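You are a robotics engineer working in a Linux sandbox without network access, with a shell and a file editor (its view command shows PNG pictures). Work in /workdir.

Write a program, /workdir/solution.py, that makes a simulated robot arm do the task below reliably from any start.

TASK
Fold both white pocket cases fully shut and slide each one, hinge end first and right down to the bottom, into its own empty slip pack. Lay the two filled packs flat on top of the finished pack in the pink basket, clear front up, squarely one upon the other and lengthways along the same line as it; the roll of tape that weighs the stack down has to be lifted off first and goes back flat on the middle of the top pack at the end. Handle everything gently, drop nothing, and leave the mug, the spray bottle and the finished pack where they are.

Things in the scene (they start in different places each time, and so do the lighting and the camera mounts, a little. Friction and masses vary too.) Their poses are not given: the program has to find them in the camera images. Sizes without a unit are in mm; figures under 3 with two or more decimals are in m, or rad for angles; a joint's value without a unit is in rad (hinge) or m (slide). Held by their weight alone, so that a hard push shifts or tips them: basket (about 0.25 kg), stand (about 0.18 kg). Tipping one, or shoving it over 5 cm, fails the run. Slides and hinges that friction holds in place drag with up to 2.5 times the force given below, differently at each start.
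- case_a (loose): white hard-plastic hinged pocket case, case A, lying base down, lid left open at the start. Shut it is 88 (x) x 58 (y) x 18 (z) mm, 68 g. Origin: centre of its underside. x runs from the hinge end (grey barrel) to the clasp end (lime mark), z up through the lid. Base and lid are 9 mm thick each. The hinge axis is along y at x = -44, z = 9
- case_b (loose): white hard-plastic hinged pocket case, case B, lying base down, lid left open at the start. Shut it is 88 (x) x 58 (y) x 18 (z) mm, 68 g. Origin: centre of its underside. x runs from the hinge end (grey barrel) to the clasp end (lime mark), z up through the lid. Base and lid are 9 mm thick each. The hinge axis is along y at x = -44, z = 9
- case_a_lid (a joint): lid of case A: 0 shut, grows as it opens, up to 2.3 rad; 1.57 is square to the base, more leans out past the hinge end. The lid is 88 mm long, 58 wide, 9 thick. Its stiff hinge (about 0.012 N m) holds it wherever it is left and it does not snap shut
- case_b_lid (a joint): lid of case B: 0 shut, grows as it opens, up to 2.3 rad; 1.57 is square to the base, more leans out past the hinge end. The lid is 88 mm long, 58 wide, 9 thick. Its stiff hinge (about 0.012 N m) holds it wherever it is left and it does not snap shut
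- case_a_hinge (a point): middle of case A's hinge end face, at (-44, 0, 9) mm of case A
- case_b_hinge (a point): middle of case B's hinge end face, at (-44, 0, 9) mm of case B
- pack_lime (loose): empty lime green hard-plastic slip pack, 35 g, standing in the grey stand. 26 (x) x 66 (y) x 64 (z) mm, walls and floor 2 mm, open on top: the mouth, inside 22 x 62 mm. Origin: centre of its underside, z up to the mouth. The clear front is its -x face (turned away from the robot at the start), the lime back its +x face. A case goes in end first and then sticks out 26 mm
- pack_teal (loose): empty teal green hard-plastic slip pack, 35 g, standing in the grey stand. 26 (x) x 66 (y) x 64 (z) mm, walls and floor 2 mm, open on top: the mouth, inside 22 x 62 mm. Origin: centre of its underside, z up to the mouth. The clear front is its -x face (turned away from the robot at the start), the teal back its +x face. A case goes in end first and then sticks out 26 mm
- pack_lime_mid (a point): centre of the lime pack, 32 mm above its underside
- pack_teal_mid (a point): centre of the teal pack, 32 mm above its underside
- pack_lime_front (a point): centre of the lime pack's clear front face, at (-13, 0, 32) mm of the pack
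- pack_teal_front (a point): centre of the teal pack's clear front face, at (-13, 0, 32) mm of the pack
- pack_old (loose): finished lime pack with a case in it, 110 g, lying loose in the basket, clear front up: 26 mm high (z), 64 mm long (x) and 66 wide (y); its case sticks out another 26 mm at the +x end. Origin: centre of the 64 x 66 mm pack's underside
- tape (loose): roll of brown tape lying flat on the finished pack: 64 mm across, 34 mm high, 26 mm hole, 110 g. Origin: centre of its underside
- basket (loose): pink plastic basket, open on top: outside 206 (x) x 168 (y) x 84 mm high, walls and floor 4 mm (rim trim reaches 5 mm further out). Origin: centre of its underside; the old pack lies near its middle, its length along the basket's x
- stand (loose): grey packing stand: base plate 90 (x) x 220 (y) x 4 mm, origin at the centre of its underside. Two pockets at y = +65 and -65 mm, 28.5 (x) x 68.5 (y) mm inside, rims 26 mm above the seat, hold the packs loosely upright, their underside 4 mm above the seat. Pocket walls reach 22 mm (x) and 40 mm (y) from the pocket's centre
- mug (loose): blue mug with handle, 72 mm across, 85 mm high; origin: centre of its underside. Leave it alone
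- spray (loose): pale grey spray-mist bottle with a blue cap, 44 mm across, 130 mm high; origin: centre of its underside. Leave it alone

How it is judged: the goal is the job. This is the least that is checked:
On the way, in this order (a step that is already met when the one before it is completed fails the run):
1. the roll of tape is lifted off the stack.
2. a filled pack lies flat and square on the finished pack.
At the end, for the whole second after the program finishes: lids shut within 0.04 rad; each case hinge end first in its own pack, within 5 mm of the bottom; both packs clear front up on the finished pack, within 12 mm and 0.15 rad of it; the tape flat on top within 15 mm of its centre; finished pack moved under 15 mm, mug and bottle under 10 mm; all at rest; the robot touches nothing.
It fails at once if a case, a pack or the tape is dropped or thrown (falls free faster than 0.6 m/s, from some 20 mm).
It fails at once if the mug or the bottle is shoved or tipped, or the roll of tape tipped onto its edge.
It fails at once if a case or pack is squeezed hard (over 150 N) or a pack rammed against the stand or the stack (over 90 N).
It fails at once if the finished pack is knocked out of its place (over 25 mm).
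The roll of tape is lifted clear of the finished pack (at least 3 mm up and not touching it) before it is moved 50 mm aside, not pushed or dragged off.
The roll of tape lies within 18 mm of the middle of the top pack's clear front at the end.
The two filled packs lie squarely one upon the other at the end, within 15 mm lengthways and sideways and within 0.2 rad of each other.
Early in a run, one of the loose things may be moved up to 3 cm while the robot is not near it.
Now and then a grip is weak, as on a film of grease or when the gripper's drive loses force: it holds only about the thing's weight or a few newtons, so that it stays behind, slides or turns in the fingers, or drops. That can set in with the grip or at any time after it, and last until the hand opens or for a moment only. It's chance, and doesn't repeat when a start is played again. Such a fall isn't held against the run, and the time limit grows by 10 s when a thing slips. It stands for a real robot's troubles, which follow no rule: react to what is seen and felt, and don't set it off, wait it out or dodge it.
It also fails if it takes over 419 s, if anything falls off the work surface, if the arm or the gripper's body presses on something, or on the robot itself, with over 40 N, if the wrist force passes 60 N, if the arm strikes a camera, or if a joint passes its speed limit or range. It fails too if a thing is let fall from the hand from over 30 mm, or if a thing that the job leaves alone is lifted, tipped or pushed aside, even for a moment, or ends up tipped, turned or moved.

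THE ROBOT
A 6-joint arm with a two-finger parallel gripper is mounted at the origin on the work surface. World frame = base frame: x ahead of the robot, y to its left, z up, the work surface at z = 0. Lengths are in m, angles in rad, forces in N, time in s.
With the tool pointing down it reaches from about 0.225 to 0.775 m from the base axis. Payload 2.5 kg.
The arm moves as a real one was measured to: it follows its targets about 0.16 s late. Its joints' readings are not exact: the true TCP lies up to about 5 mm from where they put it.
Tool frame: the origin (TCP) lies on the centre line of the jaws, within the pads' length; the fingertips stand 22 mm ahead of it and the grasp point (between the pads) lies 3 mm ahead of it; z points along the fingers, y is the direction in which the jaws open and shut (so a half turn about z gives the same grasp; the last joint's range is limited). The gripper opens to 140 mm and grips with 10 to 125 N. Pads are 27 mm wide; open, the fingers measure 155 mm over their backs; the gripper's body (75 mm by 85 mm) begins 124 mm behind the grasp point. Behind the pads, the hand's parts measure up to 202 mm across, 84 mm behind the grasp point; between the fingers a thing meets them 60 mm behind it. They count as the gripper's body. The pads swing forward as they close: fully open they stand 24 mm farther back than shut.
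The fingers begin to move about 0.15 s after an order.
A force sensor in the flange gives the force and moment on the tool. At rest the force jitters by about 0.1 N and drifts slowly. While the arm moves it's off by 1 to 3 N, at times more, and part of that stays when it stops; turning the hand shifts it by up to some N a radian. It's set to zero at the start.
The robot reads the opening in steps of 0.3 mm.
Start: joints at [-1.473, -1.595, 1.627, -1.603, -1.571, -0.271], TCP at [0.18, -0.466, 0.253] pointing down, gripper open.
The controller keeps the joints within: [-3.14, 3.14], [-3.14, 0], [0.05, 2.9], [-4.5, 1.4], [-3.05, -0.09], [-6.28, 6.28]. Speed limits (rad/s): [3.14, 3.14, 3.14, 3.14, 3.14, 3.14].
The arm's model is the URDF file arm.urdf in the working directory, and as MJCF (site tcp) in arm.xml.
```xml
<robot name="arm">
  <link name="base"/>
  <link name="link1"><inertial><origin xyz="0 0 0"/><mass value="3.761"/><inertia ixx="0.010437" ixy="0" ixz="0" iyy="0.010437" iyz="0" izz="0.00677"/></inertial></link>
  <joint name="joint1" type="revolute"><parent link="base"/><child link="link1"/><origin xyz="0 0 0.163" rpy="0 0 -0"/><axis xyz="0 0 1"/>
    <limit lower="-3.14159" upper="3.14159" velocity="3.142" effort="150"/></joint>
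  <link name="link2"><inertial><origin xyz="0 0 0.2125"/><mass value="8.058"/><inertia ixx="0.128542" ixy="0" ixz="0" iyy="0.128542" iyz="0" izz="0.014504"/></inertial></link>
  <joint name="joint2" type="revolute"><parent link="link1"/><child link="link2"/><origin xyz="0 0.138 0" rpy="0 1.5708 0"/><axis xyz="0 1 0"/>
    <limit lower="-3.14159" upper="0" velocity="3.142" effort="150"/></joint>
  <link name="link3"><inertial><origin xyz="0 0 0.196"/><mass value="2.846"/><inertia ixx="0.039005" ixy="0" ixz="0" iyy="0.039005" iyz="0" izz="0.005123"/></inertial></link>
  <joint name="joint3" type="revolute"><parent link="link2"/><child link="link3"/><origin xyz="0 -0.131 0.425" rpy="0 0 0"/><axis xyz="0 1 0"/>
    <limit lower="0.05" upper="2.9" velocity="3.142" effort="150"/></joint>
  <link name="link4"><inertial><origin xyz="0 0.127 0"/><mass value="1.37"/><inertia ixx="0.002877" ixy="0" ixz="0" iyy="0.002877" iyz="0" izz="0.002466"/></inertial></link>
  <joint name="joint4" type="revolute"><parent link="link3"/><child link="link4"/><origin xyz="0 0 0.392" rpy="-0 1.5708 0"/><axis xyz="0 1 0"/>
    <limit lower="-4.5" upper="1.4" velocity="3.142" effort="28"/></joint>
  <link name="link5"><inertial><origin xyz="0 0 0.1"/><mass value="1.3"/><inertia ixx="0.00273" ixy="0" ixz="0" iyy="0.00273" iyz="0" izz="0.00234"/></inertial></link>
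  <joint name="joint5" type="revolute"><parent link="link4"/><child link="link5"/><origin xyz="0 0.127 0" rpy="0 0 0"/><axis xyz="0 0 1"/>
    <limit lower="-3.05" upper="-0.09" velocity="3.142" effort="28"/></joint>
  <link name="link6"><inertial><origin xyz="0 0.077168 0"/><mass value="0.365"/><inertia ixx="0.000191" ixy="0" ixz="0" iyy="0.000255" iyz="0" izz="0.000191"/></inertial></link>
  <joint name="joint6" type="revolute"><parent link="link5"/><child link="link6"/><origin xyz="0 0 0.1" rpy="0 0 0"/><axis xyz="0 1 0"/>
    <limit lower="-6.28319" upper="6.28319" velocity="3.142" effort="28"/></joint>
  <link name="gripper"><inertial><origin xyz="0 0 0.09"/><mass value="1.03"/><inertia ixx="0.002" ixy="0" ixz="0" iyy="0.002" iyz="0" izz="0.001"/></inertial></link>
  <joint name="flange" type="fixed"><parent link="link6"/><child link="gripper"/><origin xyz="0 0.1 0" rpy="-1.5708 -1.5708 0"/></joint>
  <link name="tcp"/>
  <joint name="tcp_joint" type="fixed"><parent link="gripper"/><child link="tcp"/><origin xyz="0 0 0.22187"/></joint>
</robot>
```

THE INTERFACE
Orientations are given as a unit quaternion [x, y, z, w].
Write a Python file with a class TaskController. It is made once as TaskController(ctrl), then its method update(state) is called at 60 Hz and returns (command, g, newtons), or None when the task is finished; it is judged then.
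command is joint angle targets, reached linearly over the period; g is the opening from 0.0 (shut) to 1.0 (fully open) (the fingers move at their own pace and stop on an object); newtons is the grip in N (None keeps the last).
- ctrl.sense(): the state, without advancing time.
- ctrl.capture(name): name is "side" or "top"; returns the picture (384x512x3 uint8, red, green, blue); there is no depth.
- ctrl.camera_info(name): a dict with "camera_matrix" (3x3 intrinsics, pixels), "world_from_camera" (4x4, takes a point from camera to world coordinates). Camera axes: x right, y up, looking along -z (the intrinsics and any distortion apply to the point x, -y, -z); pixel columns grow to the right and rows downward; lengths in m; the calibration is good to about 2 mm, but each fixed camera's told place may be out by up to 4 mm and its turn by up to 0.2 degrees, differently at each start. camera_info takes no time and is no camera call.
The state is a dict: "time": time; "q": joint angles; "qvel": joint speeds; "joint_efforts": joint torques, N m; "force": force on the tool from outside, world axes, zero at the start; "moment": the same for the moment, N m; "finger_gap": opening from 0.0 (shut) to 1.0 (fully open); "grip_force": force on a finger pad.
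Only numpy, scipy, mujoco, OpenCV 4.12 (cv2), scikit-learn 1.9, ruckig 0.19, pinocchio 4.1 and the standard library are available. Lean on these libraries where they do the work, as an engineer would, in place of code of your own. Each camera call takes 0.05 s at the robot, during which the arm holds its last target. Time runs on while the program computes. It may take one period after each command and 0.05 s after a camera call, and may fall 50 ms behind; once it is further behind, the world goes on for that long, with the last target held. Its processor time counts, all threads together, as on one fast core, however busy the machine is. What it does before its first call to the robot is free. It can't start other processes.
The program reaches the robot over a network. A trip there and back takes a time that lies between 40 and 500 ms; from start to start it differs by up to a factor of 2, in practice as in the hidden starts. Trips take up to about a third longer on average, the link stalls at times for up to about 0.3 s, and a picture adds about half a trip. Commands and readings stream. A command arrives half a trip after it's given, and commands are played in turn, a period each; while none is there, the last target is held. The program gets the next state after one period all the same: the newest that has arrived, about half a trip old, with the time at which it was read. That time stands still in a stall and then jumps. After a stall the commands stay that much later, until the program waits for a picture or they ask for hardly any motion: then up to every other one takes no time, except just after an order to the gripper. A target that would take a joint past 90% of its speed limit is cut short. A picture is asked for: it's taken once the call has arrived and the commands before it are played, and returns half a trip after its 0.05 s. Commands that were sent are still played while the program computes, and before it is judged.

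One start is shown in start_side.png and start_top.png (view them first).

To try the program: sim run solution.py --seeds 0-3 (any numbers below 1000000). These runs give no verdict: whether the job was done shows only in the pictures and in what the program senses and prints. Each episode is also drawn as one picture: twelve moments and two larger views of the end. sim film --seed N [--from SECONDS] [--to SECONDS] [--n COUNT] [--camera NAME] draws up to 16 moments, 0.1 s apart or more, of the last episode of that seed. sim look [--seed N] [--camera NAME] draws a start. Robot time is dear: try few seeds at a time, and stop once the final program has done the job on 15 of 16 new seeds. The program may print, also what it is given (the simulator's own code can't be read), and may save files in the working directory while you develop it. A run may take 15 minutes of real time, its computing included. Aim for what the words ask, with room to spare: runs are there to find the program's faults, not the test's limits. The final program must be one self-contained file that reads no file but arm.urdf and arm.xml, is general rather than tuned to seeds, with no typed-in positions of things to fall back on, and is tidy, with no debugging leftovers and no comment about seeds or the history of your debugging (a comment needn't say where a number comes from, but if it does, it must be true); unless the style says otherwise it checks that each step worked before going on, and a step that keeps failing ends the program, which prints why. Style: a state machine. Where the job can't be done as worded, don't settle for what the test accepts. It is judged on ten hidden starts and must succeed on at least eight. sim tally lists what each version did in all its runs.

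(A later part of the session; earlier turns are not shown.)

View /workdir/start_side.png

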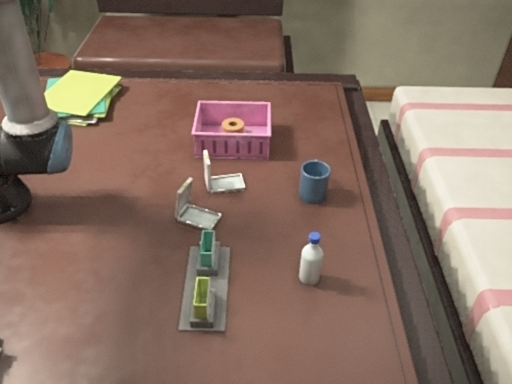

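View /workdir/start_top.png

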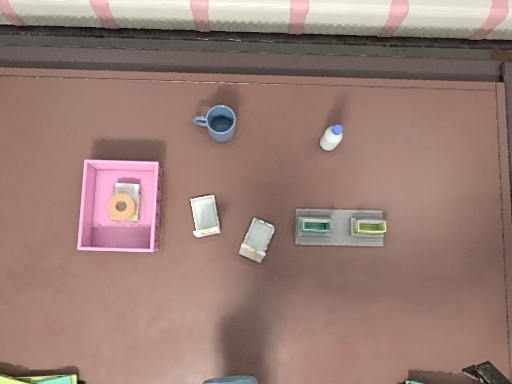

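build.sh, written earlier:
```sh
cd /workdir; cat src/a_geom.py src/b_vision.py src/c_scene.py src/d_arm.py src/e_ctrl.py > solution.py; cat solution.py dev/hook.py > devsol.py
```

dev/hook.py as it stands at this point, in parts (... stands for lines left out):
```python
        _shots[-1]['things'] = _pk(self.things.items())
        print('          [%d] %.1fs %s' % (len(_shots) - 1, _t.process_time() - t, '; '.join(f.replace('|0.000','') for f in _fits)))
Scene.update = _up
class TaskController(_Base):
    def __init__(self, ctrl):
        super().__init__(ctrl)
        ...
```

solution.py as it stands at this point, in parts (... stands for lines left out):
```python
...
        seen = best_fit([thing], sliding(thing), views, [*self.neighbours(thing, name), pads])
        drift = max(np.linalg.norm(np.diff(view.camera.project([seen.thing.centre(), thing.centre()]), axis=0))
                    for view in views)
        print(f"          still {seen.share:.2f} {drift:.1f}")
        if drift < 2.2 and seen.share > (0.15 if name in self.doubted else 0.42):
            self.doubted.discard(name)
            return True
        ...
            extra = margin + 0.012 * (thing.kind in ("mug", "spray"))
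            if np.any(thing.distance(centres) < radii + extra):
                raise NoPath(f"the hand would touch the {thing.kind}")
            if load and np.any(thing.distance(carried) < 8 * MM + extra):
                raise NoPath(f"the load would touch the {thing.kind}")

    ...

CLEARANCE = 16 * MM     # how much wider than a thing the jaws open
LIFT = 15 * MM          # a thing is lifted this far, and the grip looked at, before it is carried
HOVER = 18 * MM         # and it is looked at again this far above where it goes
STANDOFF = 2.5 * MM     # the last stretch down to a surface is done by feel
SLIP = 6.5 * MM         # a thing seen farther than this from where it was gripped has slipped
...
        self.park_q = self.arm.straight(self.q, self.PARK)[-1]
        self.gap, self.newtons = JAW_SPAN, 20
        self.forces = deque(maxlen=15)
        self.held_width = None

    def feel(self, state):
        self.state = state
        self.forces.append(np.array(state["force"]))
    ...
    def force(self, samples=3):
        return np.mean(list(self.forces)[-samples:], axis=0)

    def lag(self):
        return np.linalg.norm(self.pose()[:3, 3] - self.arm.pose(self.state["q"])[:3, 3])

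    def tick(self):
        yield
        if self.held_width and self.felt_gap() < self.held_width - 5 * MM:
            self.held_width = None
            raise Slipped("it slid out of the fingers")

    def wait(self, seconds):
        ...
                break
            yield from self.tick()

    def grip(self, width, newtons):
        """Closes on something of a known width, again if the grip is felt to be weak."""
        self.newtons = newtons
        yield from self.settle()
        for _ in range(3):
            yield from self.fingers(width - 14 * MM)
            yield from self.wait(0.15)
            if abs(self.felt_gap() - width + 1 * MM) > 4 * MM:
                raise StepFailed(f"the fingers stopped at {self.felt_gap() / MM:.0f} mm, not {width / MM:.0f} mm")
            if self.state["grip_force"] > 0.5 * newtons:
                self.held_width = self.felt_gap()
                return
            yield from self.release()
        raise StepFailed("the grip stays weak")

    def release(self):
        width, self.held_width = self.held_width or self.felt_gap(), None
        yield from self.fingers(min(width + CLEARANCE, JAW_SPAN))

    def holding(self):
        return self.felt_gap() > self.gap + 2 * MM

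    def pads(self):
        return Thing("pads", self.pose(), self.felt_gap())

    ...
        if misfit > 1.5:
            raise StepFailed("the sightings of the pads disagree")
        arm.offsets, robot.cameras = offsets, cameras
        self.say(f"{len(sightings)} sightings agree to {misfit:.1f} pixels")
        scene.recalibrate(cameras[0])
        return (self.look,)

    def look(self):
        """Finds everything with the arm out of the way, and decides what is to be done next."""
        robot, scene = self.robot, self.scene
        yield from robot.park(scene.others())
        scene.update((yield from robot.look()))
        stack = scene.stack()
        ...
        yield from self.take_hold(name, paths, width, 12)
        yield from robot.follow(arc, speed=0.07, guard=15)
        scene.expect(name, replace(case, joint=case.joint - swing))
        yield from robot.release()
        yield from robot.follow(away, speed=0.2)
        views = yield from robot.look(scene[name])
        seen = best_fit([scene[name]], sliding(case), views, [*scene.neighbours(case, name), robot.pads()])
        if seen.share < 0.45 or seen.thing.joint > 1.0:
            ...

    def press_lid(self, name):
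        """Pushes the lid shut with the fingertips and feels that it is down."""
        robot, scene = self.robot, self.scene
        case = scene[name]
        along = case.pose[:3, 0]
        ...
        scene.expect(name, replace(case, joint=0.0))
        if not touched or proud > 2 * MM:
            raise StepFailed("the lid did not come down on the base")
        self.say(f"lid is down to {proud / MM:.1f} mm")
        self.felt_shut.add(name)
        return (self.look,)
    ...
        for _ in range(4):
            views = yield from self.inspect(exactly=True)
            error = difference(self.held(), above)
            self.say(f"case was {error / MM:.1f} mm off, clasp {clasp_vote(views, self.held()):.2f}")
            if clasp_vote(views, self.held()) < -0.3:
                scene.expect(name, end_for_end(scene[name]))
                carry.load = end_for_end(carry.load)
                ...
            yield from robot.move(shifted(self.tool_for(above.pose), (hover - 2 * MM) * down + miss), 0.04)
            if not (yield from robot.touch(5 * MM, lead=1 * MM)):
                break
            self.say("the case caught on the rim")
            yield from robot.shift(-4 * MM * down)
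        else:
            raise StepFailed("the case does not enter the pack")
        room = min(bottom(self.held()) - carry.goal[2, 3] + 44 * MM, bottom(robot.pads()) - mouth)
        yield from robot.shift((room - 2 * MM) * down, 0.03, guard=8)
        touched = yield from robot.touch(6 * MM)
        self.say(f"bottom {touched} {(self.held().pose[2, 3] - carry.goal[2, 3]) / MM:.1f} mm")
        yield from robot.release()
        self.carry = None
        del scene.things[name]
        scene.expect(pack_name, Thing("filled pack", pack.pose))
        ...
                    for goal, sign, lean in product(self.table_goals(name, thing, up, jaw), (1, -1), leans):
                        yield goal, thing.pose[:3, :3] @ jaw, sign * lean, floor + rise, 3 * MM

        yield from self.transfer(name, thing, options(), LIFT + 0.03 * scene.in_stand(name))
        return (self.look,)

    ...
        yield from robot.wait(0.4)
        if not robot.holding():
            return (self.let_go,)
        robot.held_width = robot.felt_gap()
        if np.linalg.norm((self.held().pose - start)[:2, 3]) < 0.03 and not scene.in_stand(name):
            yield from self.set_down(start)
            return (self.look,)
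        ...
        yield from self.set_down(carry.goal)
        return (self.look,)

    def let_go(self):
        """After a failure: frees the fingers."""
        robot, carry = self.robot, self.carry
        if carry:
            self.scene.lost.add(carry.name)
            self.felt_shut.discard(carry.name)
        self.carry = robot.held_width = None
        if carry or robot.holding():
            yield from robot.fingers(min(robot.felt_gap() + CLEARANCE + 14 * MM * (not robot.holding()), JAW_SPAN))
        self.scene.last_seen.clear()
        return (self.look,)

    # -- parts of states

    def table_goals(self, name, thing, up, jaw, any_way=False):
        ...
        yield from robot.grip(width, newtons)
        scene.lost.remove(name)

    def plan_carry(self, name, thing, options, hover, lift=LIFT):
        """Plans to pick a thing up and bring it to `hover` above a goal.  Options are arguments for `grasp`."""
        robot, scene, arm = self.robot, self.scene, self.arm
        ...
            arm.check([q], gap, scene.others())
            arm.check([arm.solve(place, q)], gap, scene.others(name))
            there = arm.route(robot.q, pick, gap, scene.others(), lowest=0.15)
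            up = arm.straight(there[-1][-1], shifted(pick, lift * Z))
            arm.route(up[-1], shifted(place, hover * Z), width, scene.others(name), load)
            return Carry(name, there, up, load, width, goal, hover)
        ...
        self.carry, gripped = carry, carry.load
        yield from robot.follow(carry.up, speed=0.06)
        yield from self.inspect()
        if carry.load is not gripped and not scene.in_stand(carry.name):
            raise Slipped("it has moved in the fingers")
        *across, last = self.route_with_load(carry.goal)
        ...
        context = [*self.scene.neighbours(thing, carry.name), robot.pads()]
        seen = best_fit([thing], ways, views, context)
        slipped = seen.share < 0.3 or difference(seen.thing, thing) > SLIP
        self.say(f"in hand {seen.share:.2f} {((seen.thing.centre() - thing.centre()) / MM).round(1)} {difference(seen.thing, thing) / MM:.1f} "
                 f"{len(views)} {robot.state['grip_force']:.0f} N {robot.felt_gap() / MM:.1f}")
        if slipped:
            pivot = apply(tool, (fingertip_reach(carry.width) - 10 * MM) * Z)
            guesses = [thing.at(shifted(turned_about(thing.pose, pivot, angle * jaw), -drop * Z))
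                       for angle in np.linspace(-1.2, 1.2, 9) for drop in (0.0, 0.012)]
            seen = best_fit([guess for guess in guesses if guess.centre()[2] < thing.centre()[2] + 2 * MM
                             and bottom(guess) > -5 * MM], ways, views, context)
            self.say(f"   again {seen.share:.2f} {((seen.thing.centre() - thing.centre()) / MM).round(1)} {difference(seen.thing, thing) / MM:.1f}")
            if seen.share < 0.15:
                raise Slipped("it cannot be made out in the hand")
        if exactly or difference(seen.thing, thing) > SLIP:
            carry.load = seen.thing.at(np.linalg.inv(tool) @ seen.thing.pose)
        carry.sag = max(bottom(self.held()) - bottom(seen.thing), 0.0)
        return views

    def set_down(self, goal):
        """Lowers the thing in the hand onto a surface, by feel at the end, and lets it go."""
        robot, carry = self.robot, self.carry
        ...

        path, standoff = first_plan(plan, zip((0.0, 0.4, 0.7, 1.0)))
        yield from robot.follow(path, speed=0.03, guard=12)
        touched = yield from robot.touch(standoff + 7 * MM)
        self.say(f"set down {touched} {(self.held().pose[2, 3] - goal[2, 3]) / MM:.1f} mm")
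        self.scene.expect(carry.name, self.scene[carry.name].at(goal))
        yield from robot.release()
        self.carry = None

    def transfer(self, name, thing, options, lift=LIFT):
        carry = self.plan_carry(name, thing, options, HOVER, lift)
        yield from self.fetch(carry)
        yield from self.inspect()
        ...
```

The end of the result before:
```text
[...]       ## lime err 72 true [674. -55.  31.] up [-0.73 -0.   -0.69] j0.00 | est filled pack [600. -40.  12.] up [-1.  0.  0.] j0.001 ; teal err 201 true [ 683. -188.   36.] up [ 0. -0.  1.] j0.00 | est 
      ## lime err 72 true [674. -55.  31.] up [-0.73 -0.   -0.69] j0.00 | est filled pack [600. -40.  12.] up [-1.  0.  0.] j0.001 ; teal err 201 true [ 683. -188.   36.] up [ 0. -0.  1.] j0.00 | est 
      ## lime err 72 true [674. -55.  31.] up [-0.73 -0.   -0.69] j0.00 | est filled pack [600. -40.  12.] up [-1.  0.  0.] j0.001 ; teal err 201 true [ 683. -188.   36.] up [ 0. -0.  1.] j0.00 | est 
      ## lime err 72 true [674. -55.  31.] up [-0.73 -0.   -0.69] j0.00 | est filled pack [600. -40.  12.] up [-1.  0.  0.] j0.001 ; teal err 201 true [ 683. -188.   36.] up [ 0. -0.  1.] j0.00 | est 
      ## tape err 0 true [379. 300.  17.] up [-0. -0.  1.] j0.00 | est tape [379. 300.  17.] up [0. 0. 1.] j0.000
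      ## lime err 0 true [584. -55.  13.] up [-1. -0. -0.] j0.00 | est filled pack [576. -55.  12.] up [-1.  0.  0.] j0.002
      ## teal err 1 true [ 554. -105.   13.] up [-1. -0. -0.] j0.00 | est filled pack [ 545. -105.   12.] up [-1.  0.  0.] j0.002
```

```bash
cd /workdir; python - <<'E'
exec(open('dev/ed.py').read())
between('e_ctrl.py','    def grip(self','    def holding(','''    def grip(self, width, newtons):
        """Closes on something of a known width, again if the grip is felt to be weak.

        The fingers are sent only a little way in: should a pack slip, they must not catch its narrower case.
        """
        self.newtons = newtons
        yield from self.settle()
        for _ in range(3):
            yield from self.fingers(width - (6 * MM if newtons <= LIGHT_GRIP else 10 * MM))
            yield from self.wait(0.15)
            if not self.holding() or self.felt_gap() > width + 3 * MM:
                raise StepFailed(f"the fingers stopped at {self.felt_gap() / MM:.0f} mm, not {width / MM:.0f} mm")
            if self.state["grip_force"] > 0.5 * newtons:
                self.loaded = True
                return
            yield from self.release()
        raise StepFailed("the grip stays weak")

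    def release(self):
        self.loaded = False
        yield from self.fingers(min(self.felt_gap() + CLEARANCE, JAW_SPAN))

''')
sub('e_ctrl.py','self.felt_gap() > self.gap + 2 * MM','self.felt_gap() > self.gap + 1.2 * MM')
between('e_ctrl.py','        if self.held_width and self.felt_gap()','            raise Slipped("it slid','''        if self.loaded and not self.holding():
            self.loaded = False
''')
sub('e_ctrl.py','        self.held_width = None\n\n    def feel','        self.loaded = False\n\n    def feel')
sub('e_ctrl.py','        robot.held_width = robot.felt_gap()\n','        robot.loaded = True\n')
between('e_ctrl.py','    def let_go(','    # -- parts','''    def let_go(self):
        """After a failure with nothing to carry: frees the fingers."""
        robot, carry = self.robot, self.carry
        if carry:
            self.scene.lost.add(carry.name)
            self.felt_shut.discard(carry.name)
        self.carry = None
        if self.scene.lost or robot.holding():
            yield from robot.release()
        self.scene.last_seen.clear()
        return (self.look,)

''')
sub('e_ctrl.py','''        if np.linalg.norm((self.held().pose - start)[:2, 3]) < 0.03 and not scene.in_stand(name):''','''        out_of_pocket = scene.in_stand(name) and bottom(self.held()) > 24 * MM
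        if np.linalg.norm((self.held().pose - start)[:2, 3]) < 0.03 and not out_of_pocket:''')
sub('e_ctrl.py','if carry.load is not gripped and not scene.in_stand(carry.name):','if carry.load is not gripped:')
sub('e_ctrl.py',', options(), LIFT + 0.03 * scene.in_stand(name))',', options())')
sub('e_ctrl.py','options, hover, lift=LIFT):','options, hover):')
sub('e_ctrl.py','shifted(pick, lift * Z)','shifted(pick, LIFT * Z)')
sub('e_ctrl.py','options, lift=LIFT):','options):')
sub('e_ctrl.py','HOVER, lift)','HOVER)')
sub('e_ctrl.py','HOVER = 18 * MM','HOVER = 15 * MM')
sub('e_ctrl.py','''        robot, scene = self.robot, self.scene
        yield from self.take_hold(carry.name''','''        robot = self.robot
        yield from self.take_hold(carry.name''')
sub('d_arm.py','thing.distance(carried) < 8 * MM + extra','thing.distance(carried) < (7 * MM if "pack" in thing.kind else 15 * MM) + extra')
between('e_ctrl.py','    def lag(self','    def tick(','')
between('e_ctrl.py','''        self.say(f"in hand {seen''','        if slipped:','')
between('e_ctrl.py','''            self.say(f"   again''','            if seen.share < 0.15','')
between('e_ctrl.py','''            self.say(f"case was {error''','            if clasp_vote(views, self.held()) < -0.3','')
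between('c_scene.py','''        print(f"          still''','        if drift < 2.2','')
between('e_ctrl.py','''        touched = yield from robot.touch(6 * MM)
        self.say(f"bottom''','''        yield from robot.release()
        self.carry = None
        del scene''','''        yield from self.feel_ground(6 * MM, carry.goal)
''')
between('e_ctrl.py','''        touched = yield from robot.touch(standoff''','''        self.scene.expect(carry.name, self.scene[carry.name].at(goal))''','''        yield from self.feel_ground(standoff + 7 * MM, goal)
''')
sub('e_ctrl.py','''    def set_down(self, goal):''','''    def feel_ground(self, depth, goal):
        """Creeps down until the thing is borne.  One that is loose in the fingers may arrive unfelt."""
        if (yield from self.robot.touch(depth)):
            self.say(f"  down, {(self.held().pose[2, 3] - goal[2, 3]) / MM:+.1f} mm from the expected height")
        else:
            self.say("  down, but no contact was felt")

    def set_down(self, goal):''')
sub('e_ctrl.py','''self.say(f"lid is down to {proud / MM:.1f} mm")''','''self.say(f"  lid down, {proud / MM:+.1f} mm from the expected height")''')
sub('e_ctrl.py','self.say(f"{len(sightings)} sightings agree to {misfit:.1f} pixels")','self.say(f"  {len(sightings)} sightings of the pads agree to {misfit:.1f} pixels")')
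sub('e_ctrl.py','self.say("the case caught on the rim")','self.say("  the case caught on the rim")')
sub('e_ctrl.py','''        if exactly or difference(seen.thing, thing) > SLIP:
''','''            self.say(f"  seen {difference(seen.thing, thing) / MM:.0f} mm from where it was gripped")
        if exactly or difference(seen.thing, thing) > SLIP:
''')
s=open('dev/hook.py').read()
s=s.replace("class TaskController(_Base):","""_obf = best_fit
def best_fit(guesses, ways, views, context):
    r = _obf(guesses, ways, views, context)
    if context and context[-1].kind == 'pads': print('            . %s %.2f v%d %s %.1f' % (r.thing.kind, r.share, len(views), ((r.thing.centre() - guesses[0].centre()) * 1e3).round(1), difference(r.thing, guesses[0]) * 1e3), ('%.0fN %.1f' % (_log[-1][5], _log[-1][4])) if _log else '')
    return r
class TaskController(_Base):""")
open('dev/hook.py','w').write(s)
E
sh build.sh; sed -n '/^# -* grasps/,$p' solution.py
```

```text
# ---------------------------------------------------------------- grasps

CLEARANCE = 16 * MM     # how much wider than a thing the jaws open
LIFT = 15 * MM          # a thing is lifted this far, and the grip looked at, before it is carried
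HOVER = 15 * MM         # and it is looked at again this far above where it goes
STANDOFF = 2.5 * MM     # the last stretch down to a surface is done by feel
SLIP = 6.5 * MM         # a thing seen farther than this from where it was gripped has slipped
LIGHT_GRIP = 18         # lets a thing slide in the fingers before the wrist is overloaded
FIRM_GRIP = 40          # for a case held out level by its end


@dataclass(eq=False)
class Carry:
    """A planned carry: the paths to a thing and up with it, the thing in the tool frame, and where it is to go.

    `sag` is how much lower than `load` says the thing was last seen.
    """
    name: str
    there: list
    up: np.ndarray
    load: Thing
    width: float
    goal: np.ndarray
    hover: float
    sag: float = 0.0


def nearest_half_turn(pose):
    """Of the two tool poses that give the same grasp, the one nearer to the parked hand."""
    return pose if pose[:3, 1] @ Robot.PARK[:3, 1] >= 0 else pose @ frame(rotation=turn(np.pi * Z))


def width_between_pads(thing, jaw):
    return 64 * MM if thing.kind == "tape" else float(np.ptp(thing.corners() @ jaw))


def grasp(thing, goal, jaw, lean, pick_floor, place_floor):
    """A grip across `jaw` that reaches as near to the thing's centre as it can.

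    The fingertips stay above `pick_floor` where the thing is, and above `place_floor` once it is at `goal`.
    """
    width = width_between_pads(thing, jaw)
    if abs(jaw[2]) > 0.75:
        raise NoPath("the jaws would stand too steeply")
    across = np.cross(jaw, Z) / np.linalg.norm(np.cross(jaw, Z))
    rotation = np.c_[across, -jaw, -np.cross(across, jaw)]
    rotation = turn(lean * jaw) @ rotation
    tip = thing.centre() + 14 * MM * rotation[:, 2]
    carry = goal @ np.linalg.inv(thing.pose)
    for _ in range(2):
        for motion, floor in ((np.eye(4), pick_floor), (carry, place_floor)):
            lowest = apply(motion, tip + np.outer((-1, 1), PAD.high[0] * rotation[:, 0]))[:, 2].min()
            rise = motion[2, :3] - (motion[2, :3] @ jaw) * jaw
            tip = tip + max(floor - lowest, 0.0) * rise / (rise @ rise)
    body = CASE_SHUT if thing.kind == "shut case" else thing.parts()[0][0]
    pinched = apply(np.linalg.inv(thing.pose), tip - 4 * MM * rotation[:, 2])
    if np.any(pinched < body.low) or np.any(pinched > body.high):
        raise NoPath("the fingers would not get hold of it")
    return frame(tip - fingertip_reach(width) * rotation[:, 2], rotation), width


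# ---------------------------------------------------------------- the robot's skills

class Robot:
    """Motions, grips and looks.  Each is a generator that yields once for every control period."""
    PARK = hand_pose((0.29, 0.0, 0.24))
    CAMERAS = ("top", "side")

    def __init__(self, ctrl):
        self.ctrl, self.arm = ctrl, Arm()
        self.cameras = []
        for name in self.CAMERAS:
            info = ctrl.camera_info(name)
            self.cameras.append(Camera(info["camera_matrix"], info["world_from_camera"] @ np.diag([1, -1, -1, 1])))
        self.state = ctrl.sense()
        self.q = np.array(self.state["q"])
        self.park_q = self.arm.straight(self.q, self.PARK)[-1]
        self.gap, self.newtons = JAW_SPAN, 20
        self.forces = deque(maxlen=15)
        self.loaded = False

    def feel(self, state):
        self.state = state
        self.forces.append(np.array(state["force"]))

    def command(self):
        return self.q, self.gap / JAW_SPAN, self.newtons

    def pose(self):
        return self.arm.pose(self.q)

    def felt_gap(self):
        return self.state["finger_gap"] * JAW_SPAN

    def force(self, samples=3):
        return np.mean(list(self.forces)[-samples:], axis=0)

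    def tick(self):
        yield
        if self.loaded and not self.holding():
            self.loaded = False
            raise Slipped("it slid out of the fingers")

    def wait(self, seconds):
        for _ in range(round(seconds / TICK)):
            yield from self.tick()

    def settle(self):
        """Waits until the readings show the arm at its target."""
        for _ in range(120):
            if np.abs(self.q - self.state["q"]).max() < 6e-4:
                break
            yield from self.tick()

    def follow(self, *paths, speed=0.4, guard=None):
        """Runs along paths.  If the force changes by more than `guard`, backs off and fails."""
        for path in paths:
            targets, calm = self.arm.timed(path, speed), self.force(10)
            for i, self.q in enumerate(targets):
                yield from self.tick()
                if guard and np.linalg.norm(self.force() - calm) > guard:
                    reached = int(np.argmin(np.abs(targets[:i + 1] - self.state["q"]).max(1)))
                    for self.q in targets[max(reached - 12, 0):i + 1][::-2]:
                        yield from self.tick()
                    raise StepFailed("it met something on the way")

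    def move(self, goal, speed=0.1, guard=None):
        yield from self.follow(self.arm.straight(self.q, goal), speed=speed, guard=guard)

    def shift(self, vector, speed=0.1, guard=None):
        yield from self.move(shifted(self.pose(), vector), speed, guard)

    def touch(self, depth, threshold=2.5, lead=0.6 * MM):
        """Creeps down by at most `depth`, and returns whether it met something.

        The target never leads the newest reading by more than `lead`, which bounds the force whatever
        the link's delay.
        """
        yield from self.settle()
        yield from self.wait(0.15)
        start, calm, down, overdue = self.pose(), self.force(9), 0.0, 0
        while overdue < 3:
            reached = start[2, 3] - self.arm.pose(self.state["q"])[2, 3]
            if self.force()[2] - calm[2] > threshold:
                self.q = self.arm.solve(shifted(start, -reached * Z), self.q)
                return True
            down = min(depth, down + 4 * MM * TICK, max(down, reached + lead))
            overdue += reached > depth - 0.2 * MM
            self.q = self.arm.solve(shifted(start, -down * Z), self.q)
            yield from self.tick()
        return False

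    def fingers(self, gap, speed=0.04):
        """Moves the fingers slowly and waits until they stand."""
        start = self.felt_gap()
        for self.gap in np.linspace(start, gap, int(abs(gap - start) / speed / TICK) + 2):
            yield from self.tick()
        for _ in range(60):
            if abs(self.felt_gap() - gap) < 1 * MM or (gap < start and self.state["grip_force"] > 0.7 * self.newtons):
                break
            yield from self.tick()

    def grip(self, width, newtons):
        """Closes on something of a known width, again if the grip is felt to be weak.

        The fingers are sent only a little way in: should a pack slip, they must not catch its narrower case.
        """
        self.newtons = newtons
        yield from self.settle()
        for _ in range(3):
            yield from self.fingers(width - (6 * MM if newtons <= LIGHT_GRIP else 10 * MM))
            yield from self.wait(0.15)
            if not self.holding() or self.felt_gap() > width + 3 * MM:
                raise StepFailed(f"the fingers stopped at {self.felt_gap() / MM:.0f} mm, not {width / MM:.0f} mm")
            if self.state["grip_force"] > 0.5 * newtons:
                self.loaded = True
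                return
            yield from self.release()
        raise StepFailed("the grip stays weak")

    def release(self):
        self.loaded = False
        yield from self.fingers(min(self.felt_gap() + CLEARANCE, JAW_SPAN))

    def holding(self):
        return self.felt_gap() > self.gap + 1.2 * MM

    def pads(self):
        return Thing("pads", self.pose(), self.felt_gap())

    def look(self, at=None):
        """Takes pictures with the arm at rest, but none in which the arm would hide the thing looked at."""
        yield from self.wait(0.3)
        views = []
        for name, camera in zip(self.CAMERAS, self.cameras):
            view = View(camera, np.zeros((*PICTURE_SHAPE, 3)), self.arm.shadow(self.q, self.felt_gap(), camera))
            if not at or name == "side" or view.hidden[view.outline(at)].mean() < 0.6:
                views.append(View(camera, self.ctrl.capture(name), view.hidden))
        yield from self.tick()
        return views

    def park(self, obstacles):
        """Goes up and then back to where the arm is out of both cameras' way."""
        start = self.pose()
        for height in np.arange(max(start[2, 3], 0.13), 0.34, 0.03):
            try:
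                paths = [self.arm.straight(self.q, raised(start, height))] if height > start[2, 3] else []
                paths.append(np.linspace(paths[0][-1] if paths else self.q, self.park_q, 30))
                self.arm.check(paths[-1][1:], self.gap, obstacles)
            except NoPath:
                continue
            yield from self.follow(*paths[:-1], speed=0.25)
            yield from self.follow(paths[-1], speed=0.55)
            return
        raise StepFailed("there is no clear way back")


# ---------------------------------------------------------------- the state machine

def first_plan(plan, options):
    reason = NoPath("there is no room")
    for option in options:
        try:
            return plan(*option)
        except NoPath as problem:
            reason = problem
    raise reason


class TaskController:
    """Each state is a generator method that returns the next state and its arguments."""
    TRIES, FAILURES = 5, 12

    def __init__(self, ctrl):
        self.robot, self.scene = Robot(ctrl), Scene()
        self.arm = self.robot.arm
        self.carry = None
        self.felt_shut = set()
        self.machine = self.run()

    def update(self, state):
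        self.robot.feel(state)
        try:
            next(self.machine)
        except StopIteration:
            return None
        return self.robot.command()

    def say(self, text):
        print(f"{self.robot.state['time']:6.1f} s  {text}")

    def run(self):
        state, arguments = self.calibrate, ()
        tries, failures, problem = Counter(), 0, "it does not come out right"
        while state:
            title = " ".join((state.__name__.replace("_", " "), *arguments))
            if state not in (self.look, self.let_go):
                tries[title] += 1
                if tries[title] > self.TRIES:
                    return self.say(f"giving up on '{title}': {problem}")
                self.say(title)
            try:
                state, *arguments = yield from state(*arguments)
            except StepFailed as failure:
                failures, problem = failures + 1, failure
                self.say(f"'{title}' failed: {problem}")
                if failures > self.FAILURES:
                    return self.say("giving up: too many steps have failed")
                if state != self.calibrate:
                    state = self.put_down if self.carry else self.let_go
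                arguments = ()

    # -- states

    def calibrate(self):
        """Shows the pads to the cameras over the work, and touches the table."""
        robot, scene, arm = self.robot, self.scene, self.arm
        if robot.gap < JAW_SPAN:
            yield from robot.park(scene.others())
        scene.survey((yield from robot.look()))
        cases = np.mean([scene[name].centre() for name in CASES], axis=0)
        robot.gap = 0.0

        def clear_pose(point, lean):
            pose = hand_pose(point, 0, lean)
            arm.check([arm.solve(pose, robot.park_q)], robot.gap, scene.others(), margin=0.035)
            arm.route(robot.park_q, pose, robot.gap, scene.others(), lowest=0.15)
            return pose

        poses = [first_plan(clear_pose, product(scene.spots_before_bare_table(near, 0.15), [-0.95]))
                 for near in (scene["stand"].centre(), cases, scene["basket"].centre())]
        low = first_plan(clear_pose, product(scene.free_spots(cases, 0.06) + 0.034 * Z, (0.7, 0.5, 0.3)))
        sightings, touches = [], []
        for pose in (*poses, low):
            yield from robot.follow(*arm.route(robot.q, pose, robot.gap, scene.others(), lowest=0.15))
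            if pose is low:
                if not (yield from robot.touch(0.018, lead=0.9 * MM)):
                    raise StepFailed("the table was not felt")
                touches.append((robot.q, Thing("pads", np.eye(4)).corners()))
                yield from robot.shift(0.01 * Z)
            for i, view in enumerate((yield from robot.look())):
                pixel = sight_pads(view, robot.pads())
                if pixel is not None:
                    sightings.append((i, robot.q, pixel))
        if min(sum(i == camera for i, _, _ in sightings) for camera in (0, 1)) < 2:
            raise StepFailed("the cameras do not see the pads")
        offsets, cameras, misfit = calibrated(arm, robot.cameras, sightings, touches)
        if misfit > 1.5:
            raise StepFailed("the sightings of the pads disagree")
        arm.offsets, robot.cameras = offsets, cameras
        self.say(f"  {len(sightings)} sightings of the pads agree to {misfit:.1f} pixels")
        scene.recalibrate(cameras[0])
        return (self.look,)

    def look(self):
        """Finds everything with the arm out of the way, and decides what is to be done next."""
        robot, scene = self.robot, self.scene
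        yield from robot.park(scene.others())
        scene.update((yield from robot.look()))
        stack = scene.stack()
        if len(stack) == 2:
            if np.linalg.norm(scene["tape"].pose[:3, 3] - self.tape_place()) > 7 * MM or upward(scene["tape"])[2] < 0.99:
                return (self.replace_tape,)
            self.say("done")
            return (None,)
        if scene.in_basket("tape"):
            return (self.lift_tape,)
        cases = [name for name in CASES if name in scene.things]
        for name in cases:
            ajar = scene[name].joint > (0.1 if name in self.felt_shut else 0.025)
            if upward(scene[name])[2] < 0.99:
                return (self.squeeze if ajar and abs(upward(scene[name])[1]) > 0.9 else self.lay_out), name
            if ajar:
                return (self.fold_lid if scene[name].joint > 1.0 else self.press_lid), name
        if cases:
            pack = next(name for name in PACKS if scene[name].kind == "pack")
            return (self.insert, cases[0], pack) if upward(scene[pack])[2] > 0.97 else (self.lay_out, pack)
        name = min((name for name in PACKS if name not in stack), key=lambda name: (
            -bottom(scene[name]) * scene.in_basket(name), scene.in_stand(name), -scene[name].centre()[1]))
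        pack = scene[name]
        pack_in_the_way = any(scene.in_basket(other) for other in PACKS if other not in (name, *stack))
< truncated lines 342-417 >
...f.robot, self.scene
        case, pack = Thing("shut case", scene[name].pose), scene[pack_name]
        mouth, down = apply(pack.pose, PACK_MOUTH)[2], -pack.pose[:3, 2]
        goals = [end.pose @ CASE_IN_PACK for end in (pack, end_for_end(pack))]
        goals.sort(key=lambda goal: goal[:3, 2] @ goal[:3, 3])
        options = [(goal, case.pose[:3, 1], lean, bottom(case) + 2 * MM, mouth + 2.5 * MM)
                   for goal in goals for lean in (0.72, 0.62, 0.8, 0.52)]
        depth, hover = 62 * MM, 10 * MM
        try:
            carry = self.plan_carry(name, case, options, depth + hover)
        except NoPath:
            return self.lay_out, name
        yield from self.fetch(carry)
        robot.newtons = LIGHT_GRIP
        above = case.at(shifted(carry.goal, -(depth + hover) * down))
        for _ in range(4):
            views = yield from self.inspect(exactly=True)
            error = difference(self.held(), above)
            if clasp_vote(views, self.held()) < -0.3:
                scene.expect(name, end_for_end(scene[name]))
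                carry.load = end_for_end(carry.load)
                raise StepFailed("the case is the wrong way round")
            if error > 6 * MM:
                yield from robot.shift(0.01 * Z)
            yield from robot.move(self.tool_for(above.pose))
            if error < 2.5 * MM:
                break
        else:
            raise StepFailed("the case does not keep still in the fingers")
        for miss in 1.5 * MM * np.array([0 * X, X, -X, Y, -Y]):
            yield from robot.move(shifted(self.tool_for(above.pose), (hover - 2 * MM) * down + miss), 0.04)
            if not (yield from robot.touch(5 * MM, lead=1 * MM)):
                break
            self.say("  the case caught on the rim")
            yield from robot.shift(-4 * MM * down)
        else:
            raise StepFailed("the case does not enter the pack")
        room = min(bottom(self.held()) - carry.goal[2, 3] + 44 * MM, bottom(robot.pads()) - mouth)
        yield from robot.shift((room - 2 * MM) * down, 0.03, guard=8)
        yield from self.feel_ground(6 * MM, carry.goal)
        yield from robot.release()
        self.carry = None
        del scene.things[name]
        scene.expect(pack_name, Thing("filled pack", pack.pose))
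        return (self.look,)

    def lay_out(self, name):
        """Sets a thing down on free table, turned a step nearer to the way it is needed if that can be done."""
        scene, thing = self.scene, self.scene[name]
        vertical = upward(thing)
        as_it_lies = np.sign(vertical) * (np.abs(vertical) == np.abs(vertical).max())
        if name in CASES:
            thing, needed = Thing("shut case", thing.pose), Z if vertical[2] > -0.5 else -Z
        else:
            needed = -X if thing.kind == "filled pack" and (as_it_lies @ (Z - X)) > 0 else Z
        floor = bottom(thing) + (27 * MM if scene.in_stand(name) else 3 * MM)

        def options():
            for up, rise in product((needed, as_it_lies), (0.0, 0.012, 0.024)):
                leans = (0.0, 0.3, 0.55) if up @ as_it_lies else (0.68, 0.58, 0.48, 0.85)
                for jaw in (axis for axis in (Y, X, Z) if not axis @ up and not axis @ as_it_lies):
                    for goal, sign, lean in product(self.table_goals(name, thing, up, jaw), (1, -1), leans):
                        yield goal, thing.pose[:3, :3] @ jaw, sign * lean, floor + rise, 3 * MM

        yield from self.transfer(name, thing, options())
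        return (self.look,)

    def stack_pack(self, name):
        """Takes a pack that lies front up from above and lays it on the stack."""
        scene = self.scene
        pack, goal = scene[name], scene.stack_pose(len(scene.stack()) + 1)
        floors = [bottom(thing) + 4 * MM for thing in (pack, pack.at(goal))]
        try:
            yield from self.transfer(name, pack, [(goal, pack.pose[:3, 1], lean, *floors) for lean in (0, 0.3, -0.3)])
        except NoPath:
            if self.carry:
                raise
            return self.lay_out, name
        return (self.look,)

    def squeeze(self, name):
        """Pinches a lying pack endways to push its case home, or shuts a case that lies on its side."""
        robot, scene, thing = self.robot, self.scene, self.scene[name]
        home, jaw = replace(thing, joint=0.0), thing.pose[:3, 2]
        floor = bottom(thing) + 4 * MM
        pick, width = grasp(home, home.pose, jaw, 0.0, floor, floor)
        extent = thing.corners() @ jaw
        pick = nearest_half_turn(shifted(pick, ((extent.min() + extent.max()) / 2 - pick[:3, 3] @ jaw) * jaw))
        gap = min(np.ptp(extent) + CLEARANCE, JAW_SPAN)
        yield from self.take_hold(name, self.arm.route(robot.q, pick, gap, scene.others(), lowest=0.15), width, 15, gap)
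        scene.expect(name, placed(home, pick[:3, 3], bottom(thing)))
        yield from robot.release()
        return (self.look,)

    def put_down(self):
        """After a failure with something still in the fingers: puts it back, or else anywhere on the table."""
        robot, scene, carry = self.robot, self.scene, self.carry
        name, start = carry.name, scene[carry.name].pose
        yield from robot.wait(0.4)
        if not robot.holding():
            return (self.let_go,)
        robot.loaded = True
        out_of_pocket = scene.in_stand(name) and bottom(self.held()) > 24 * MM
        if np.linalg.norm((self.held().pose - start)[:2, 3]) < 0.03 and not out_of_pocket:
            yield from self.set_down(start)
            return (self.look,)
        if name in CASES and 0 < self.held().pose[2, 3] - carry.goal[2, 3] + 0.01 < carry.hover:
            yield from robot.shift((carry.goal[2, 3] + carry.hover - self.held().pose[2, 3]) * Z, 0.04, guard=10)
        yield from self.inspect()
        jaw = np.eye(3)[np.argmax(np.abs(carry.load.pose[1, :3]))]
        ups = [up for up in ((-X, Z, X) if name in PACKS else (Z, -Z)) if not up @ jaw]
        goals = [goal for up in ups for goal in self.table_goals(name, self.held(), up, jaw, any_way=True)]
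        carry.hover = HOVER
        carry.goal, paths = first_plan(lambda goal: (goal, self.route_with_load(goal)), zip(goals))
        yield from robot.follow(*paths, speed=0.25)
        yield from self.inspect()
        yield from self.set_down(carry.goal)
        return (self.look,)

    def let_go(self):
        """After a failure with nothing to carry: frees the fingers."""
        robot, carry = self.robot, self.carry
        if carry:
            self.scene.lost.add(carry.name)
            self.felt_shut.discard(carry.name)
        self.carry = None
        if self.scene.lost or robot.holding():
            yield from robot.release()
        self.scene.last_seen.clear()
        return (self.look,)

    # -- parts of states

    def table_goals(self, name, thing, up, jaw, any_way=False):
        """Poses on free table with the thing's axis `up` upright and its axis `jaw` across the arm's reach."""
        near = np.array((0.5, 0.03, 0) if name in CASES else (0.59, -0.06, 0))
        goals = []
        for spot, side in product(self.scene.free_spots(near, 0.075, name)[:30:3], (1, -1)):
            rotation = Rotation.align_vectors([Z, side * turn(heading(spot) * Z) @ Y], [up, jaw])[0].as_matrix()
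            if any_way or name not in CASES or rotation[:, 0] @ spot > -0.1:
                goals.append(placed(thing.at(frame(rotation=rotation)), spot, 0.0).pose)
        return sorted(goals, key=lambda goal: np.linalg.norm(turn_vector(goal[:3, :3] @ thing.pose[:3, :3].T)) > 2.3)

    def route_with_load(self, goal):
        robot, carry = self.robot, self.carry
        place = self.tool_for(goal)
        if place[2, 2] > -0.35 or bottom(robot.pads().at(place)) < bottom(carry.load.at(goal)) - 5 * MM:
            raise NoPath("it cannot be set down as it is held")
        self.arm.solve(place, robot.q, any_turn=True)
        return self.arm.route(robot.q, shifted(place, carry.hover * Z), carry.width, self.scene.others(carry.name),
                              carry.load)

    def tape_place(self):
        return apply(self.scene[self.scene.stack()[-1]].pose, PACK_MIDDLE) + PACK_THICKNESS / 2 * Z

    def tape_options(self, places):
        tape = self.scene["tape"]
        axis = tape.pose[:3, 2]
        if axis[2] > 0.99:
            ways = [(turn(angle * Z) @ self.scene["basket"].pose[:3, 0], 0.0) for angle in np.pi / 4 * np.array([0, 2, 1, -1])]
        else:
            jaw, tilt = np.cross(Z, axis) / np.linalg.norm(np.cross(Z, axis)), np.arccos(axis[2])
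            ways = [(jaw, share * tilt) for share in (0.5, 0.8, 0.2, 0.0)]
        level = Rotation.align_vectors([Z], [axis])[0].as_matrix() @ tape.pose[:3, :3]
        return [(frame(place, level), jaw, lean, bottom(tape) + 5 * MM, place[2] + 5 * MM)
                for place in places for jaw, lean in ways]

    def held(self):
        return self.carry.load.at(self.robot.pose() @ self.carry.load.pose)

    def tool_for(self, pose):
        return pose @ np.linalg.inv(self.carry.load.pose)

    def take_hold(self, name, paths, width, newtons, opening=None):
        """Goes over a thing, makes sure that it has not been moved meanwhile, goes down and grips it."""
        robot, scene = self.robot, self.scene
        robot.gap = opening or width + CLEARANCE
        yield from robot.follow(*paths[:-1])
        if not scene.still_there(name, (yield from robot.look(scene[name])), robot.pads()):
            raise StepFailed("it is no longer where it was seen")
        yield from robot.follow(paths[-1], speed=0.15)
        scene.lost.add(name)
        yield from robot.grip(width, newtons)
        scene.lost.remove(name)

    def plan_carry(self, name, thing, options, hover):
        """Plans to pick a thing up and bring it to `hover` above a goal.  Options are arguments for `grasp`."""
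        robot, scene, arm = self.robot, self.scene, self.arm

        def plan(goal, *how):
            pick, width = grasp(thing, goal, *how)
            pick, gap = nearest_half_turn(pick), width + CLEARANCE
            load = thing.at(np.linalg.inv(pick) @ thing.pose)
            place = goal @ np.linalg.inv(load.pose)
            if place[2, 2] > -0.4:
                raise NoPath("the hand would lie too flat")
            q = arm.solve(pick, robot.q)
            arm.check([q], gap, scene.others())
            arm.check([arm.solve(place, q)], gap, scene.others(name))
            there = arm.route(robot.q, pick, gap, scene.others(), lowest=0.15)
            up = arm.straight(there[-1][-1], shifted(pick, LIFT * Z))
            arm.route(up[-1], shifted(place, hover * Z), width, scene.others(name), load)
            return Carry(name, there, up, load, width, goal, hover)

        return first_plan(plan, options)

    def fetch(self, carry):
        """Picks a thing up and brings it over its goal."""
        robot = self.robot
        yield from self.take_hold(carry.name, carry.there, carry.width, FIRM_GRIP if carry.name in CASES else LIGHT_GRIP)
        self.carry, gripped = carry, carry.load
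        yield from robot.follow(carry.up, speed=0.06)
        yield from self.inspect()
        if carry.load is not gripped:
            raise Slipped("it has moved in the fingers")
        *across, last = self.route_with_load(carry.goal)
        yield from robot.follow(*across, speed=0.3)
        yield from robot.follow(last, speed=0.25)

    def inspect(self, exactly=False):
        """Looks at the thing in the hand, and notes its pose there if it has slipped or is wanted `exactly`."""
        robot, carry, thing = self.robot, self.carry, self.held()
        views = yield from robot.look(thing)
        tool = robot.pose()
        jaw = tool[:3, 1]
        level = np.cross(jaw, Z)
        shifts = [5 * MM * np.cross(jaw, level)]
        if len(views) > 1 or abs(level @ views[0].camera.pose[:3, 2]) < 0.4:
            shifts.append(5 * MM * level)
        if len(views) > 1 and exactly:
            shifts.append(2 * MM * jaw)
        ways = freedom(shifts, [0.1 * jaw])
        context = [*self.scene.neighbours(thing, carry.name), robot.pads()]
        seen = best_fit([thing], ways, views, context)
        slipped = seen.share < 0.3 or difference(seen.thing, thing) > SLIP
        if slipped:
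            pivot = apply(tool, (fingertip_reach(carry.width) - 10 * MM) * Z)
            guesses = [thing.at(shifted(turned_about(thing.pose, pivot, angle * jaw), -drop * Z))
                       for angle in np.linspace(-1.2, 1.2, 9) for drop in (0.0, 0.012)]
            seen = best_fit([guess for guess in guesses if guess.centre()[2] < thing.centre()[2] + 2 * MM
                             and bottom(guess) > -5 * MM], ways, views, context)
            if seen.share < 0.15:
                raise Slipped("it cannot be made out in the hand")
            self.say(f"  seen {difference(seen.thing, thing) / MM:.0f} mm from where it was gripped")
        if exactly or difference(seen.thing, thing) > SLIP:
            carry.load = seen.thing.at(np.linalg.inv(tool) @ seen.thing.pose)
        carry.sag = max(bottom(self.held()) - bottom(seen.thing), 0.0)
        return views

    def feel_ground(self, depth, goal):
        """Creeps down until the thing is borne.  One that is loose in the fingers may arrive unfelt."""
        if (yield from self.robot.touch(depth)):
            self.say(f"  down, {(self.held().pose[2, 3] - goal[2, 3]) / MM:+.1f} mm from the expected height")
        else:
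            self.say("  down, but no contact was felt")

    def set_down(self, goal):
        """Lowers the thing in the hand onto a surface, by feel at the end, and lets it go."""
        robot, carry = self.robot, self.carry
        held, settled = self.held(), carry.load.at(goal)
        level, tilt = bottom(settled), turn_vector(held.pose[:3, :3] @ goal[:3, :3].T)

        def plan(left_over):
            aim = settled.at(turned_about(goal, settled.centre(), left_over * tilt)).resting(level)
            tool = self.tool_for(aim.pose)
            standoff = STANDOFF + max(level - bottom(robot.pads().at(tool)), carry.sag)
            path = self.arm.straight(robot.q, shifted(tool, standoff * Z))
            self.arm.solve(shifted(tool, -7 * MM * Z), path[-1])
            self.arm.check(path[-1:], carry.width, [t for t in self.scene.others(carry.name) if t.kind != "stand"])
            return path, standoff

        path, standoff = first_plan(plan, zip((0.0, 0.4, 0.7, 1.0)))
        yield from robot.follow(path, speed=0.03, guard=12)
        yield from self.feel_ground(standoff + 7 * MM, goal)
        self.scene.expect(carry.name, self.scene[carry.name].at(goal))
        yield from robot.release()
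        self.carry = None

    def transfer(self, name, thing, options):
        carry = self.plan_carry(name, thing, options, HOVER)
        yield from self.fetch(carry)
        yield from self.inspect()
        yield from self.set_down(carry.goal)
```

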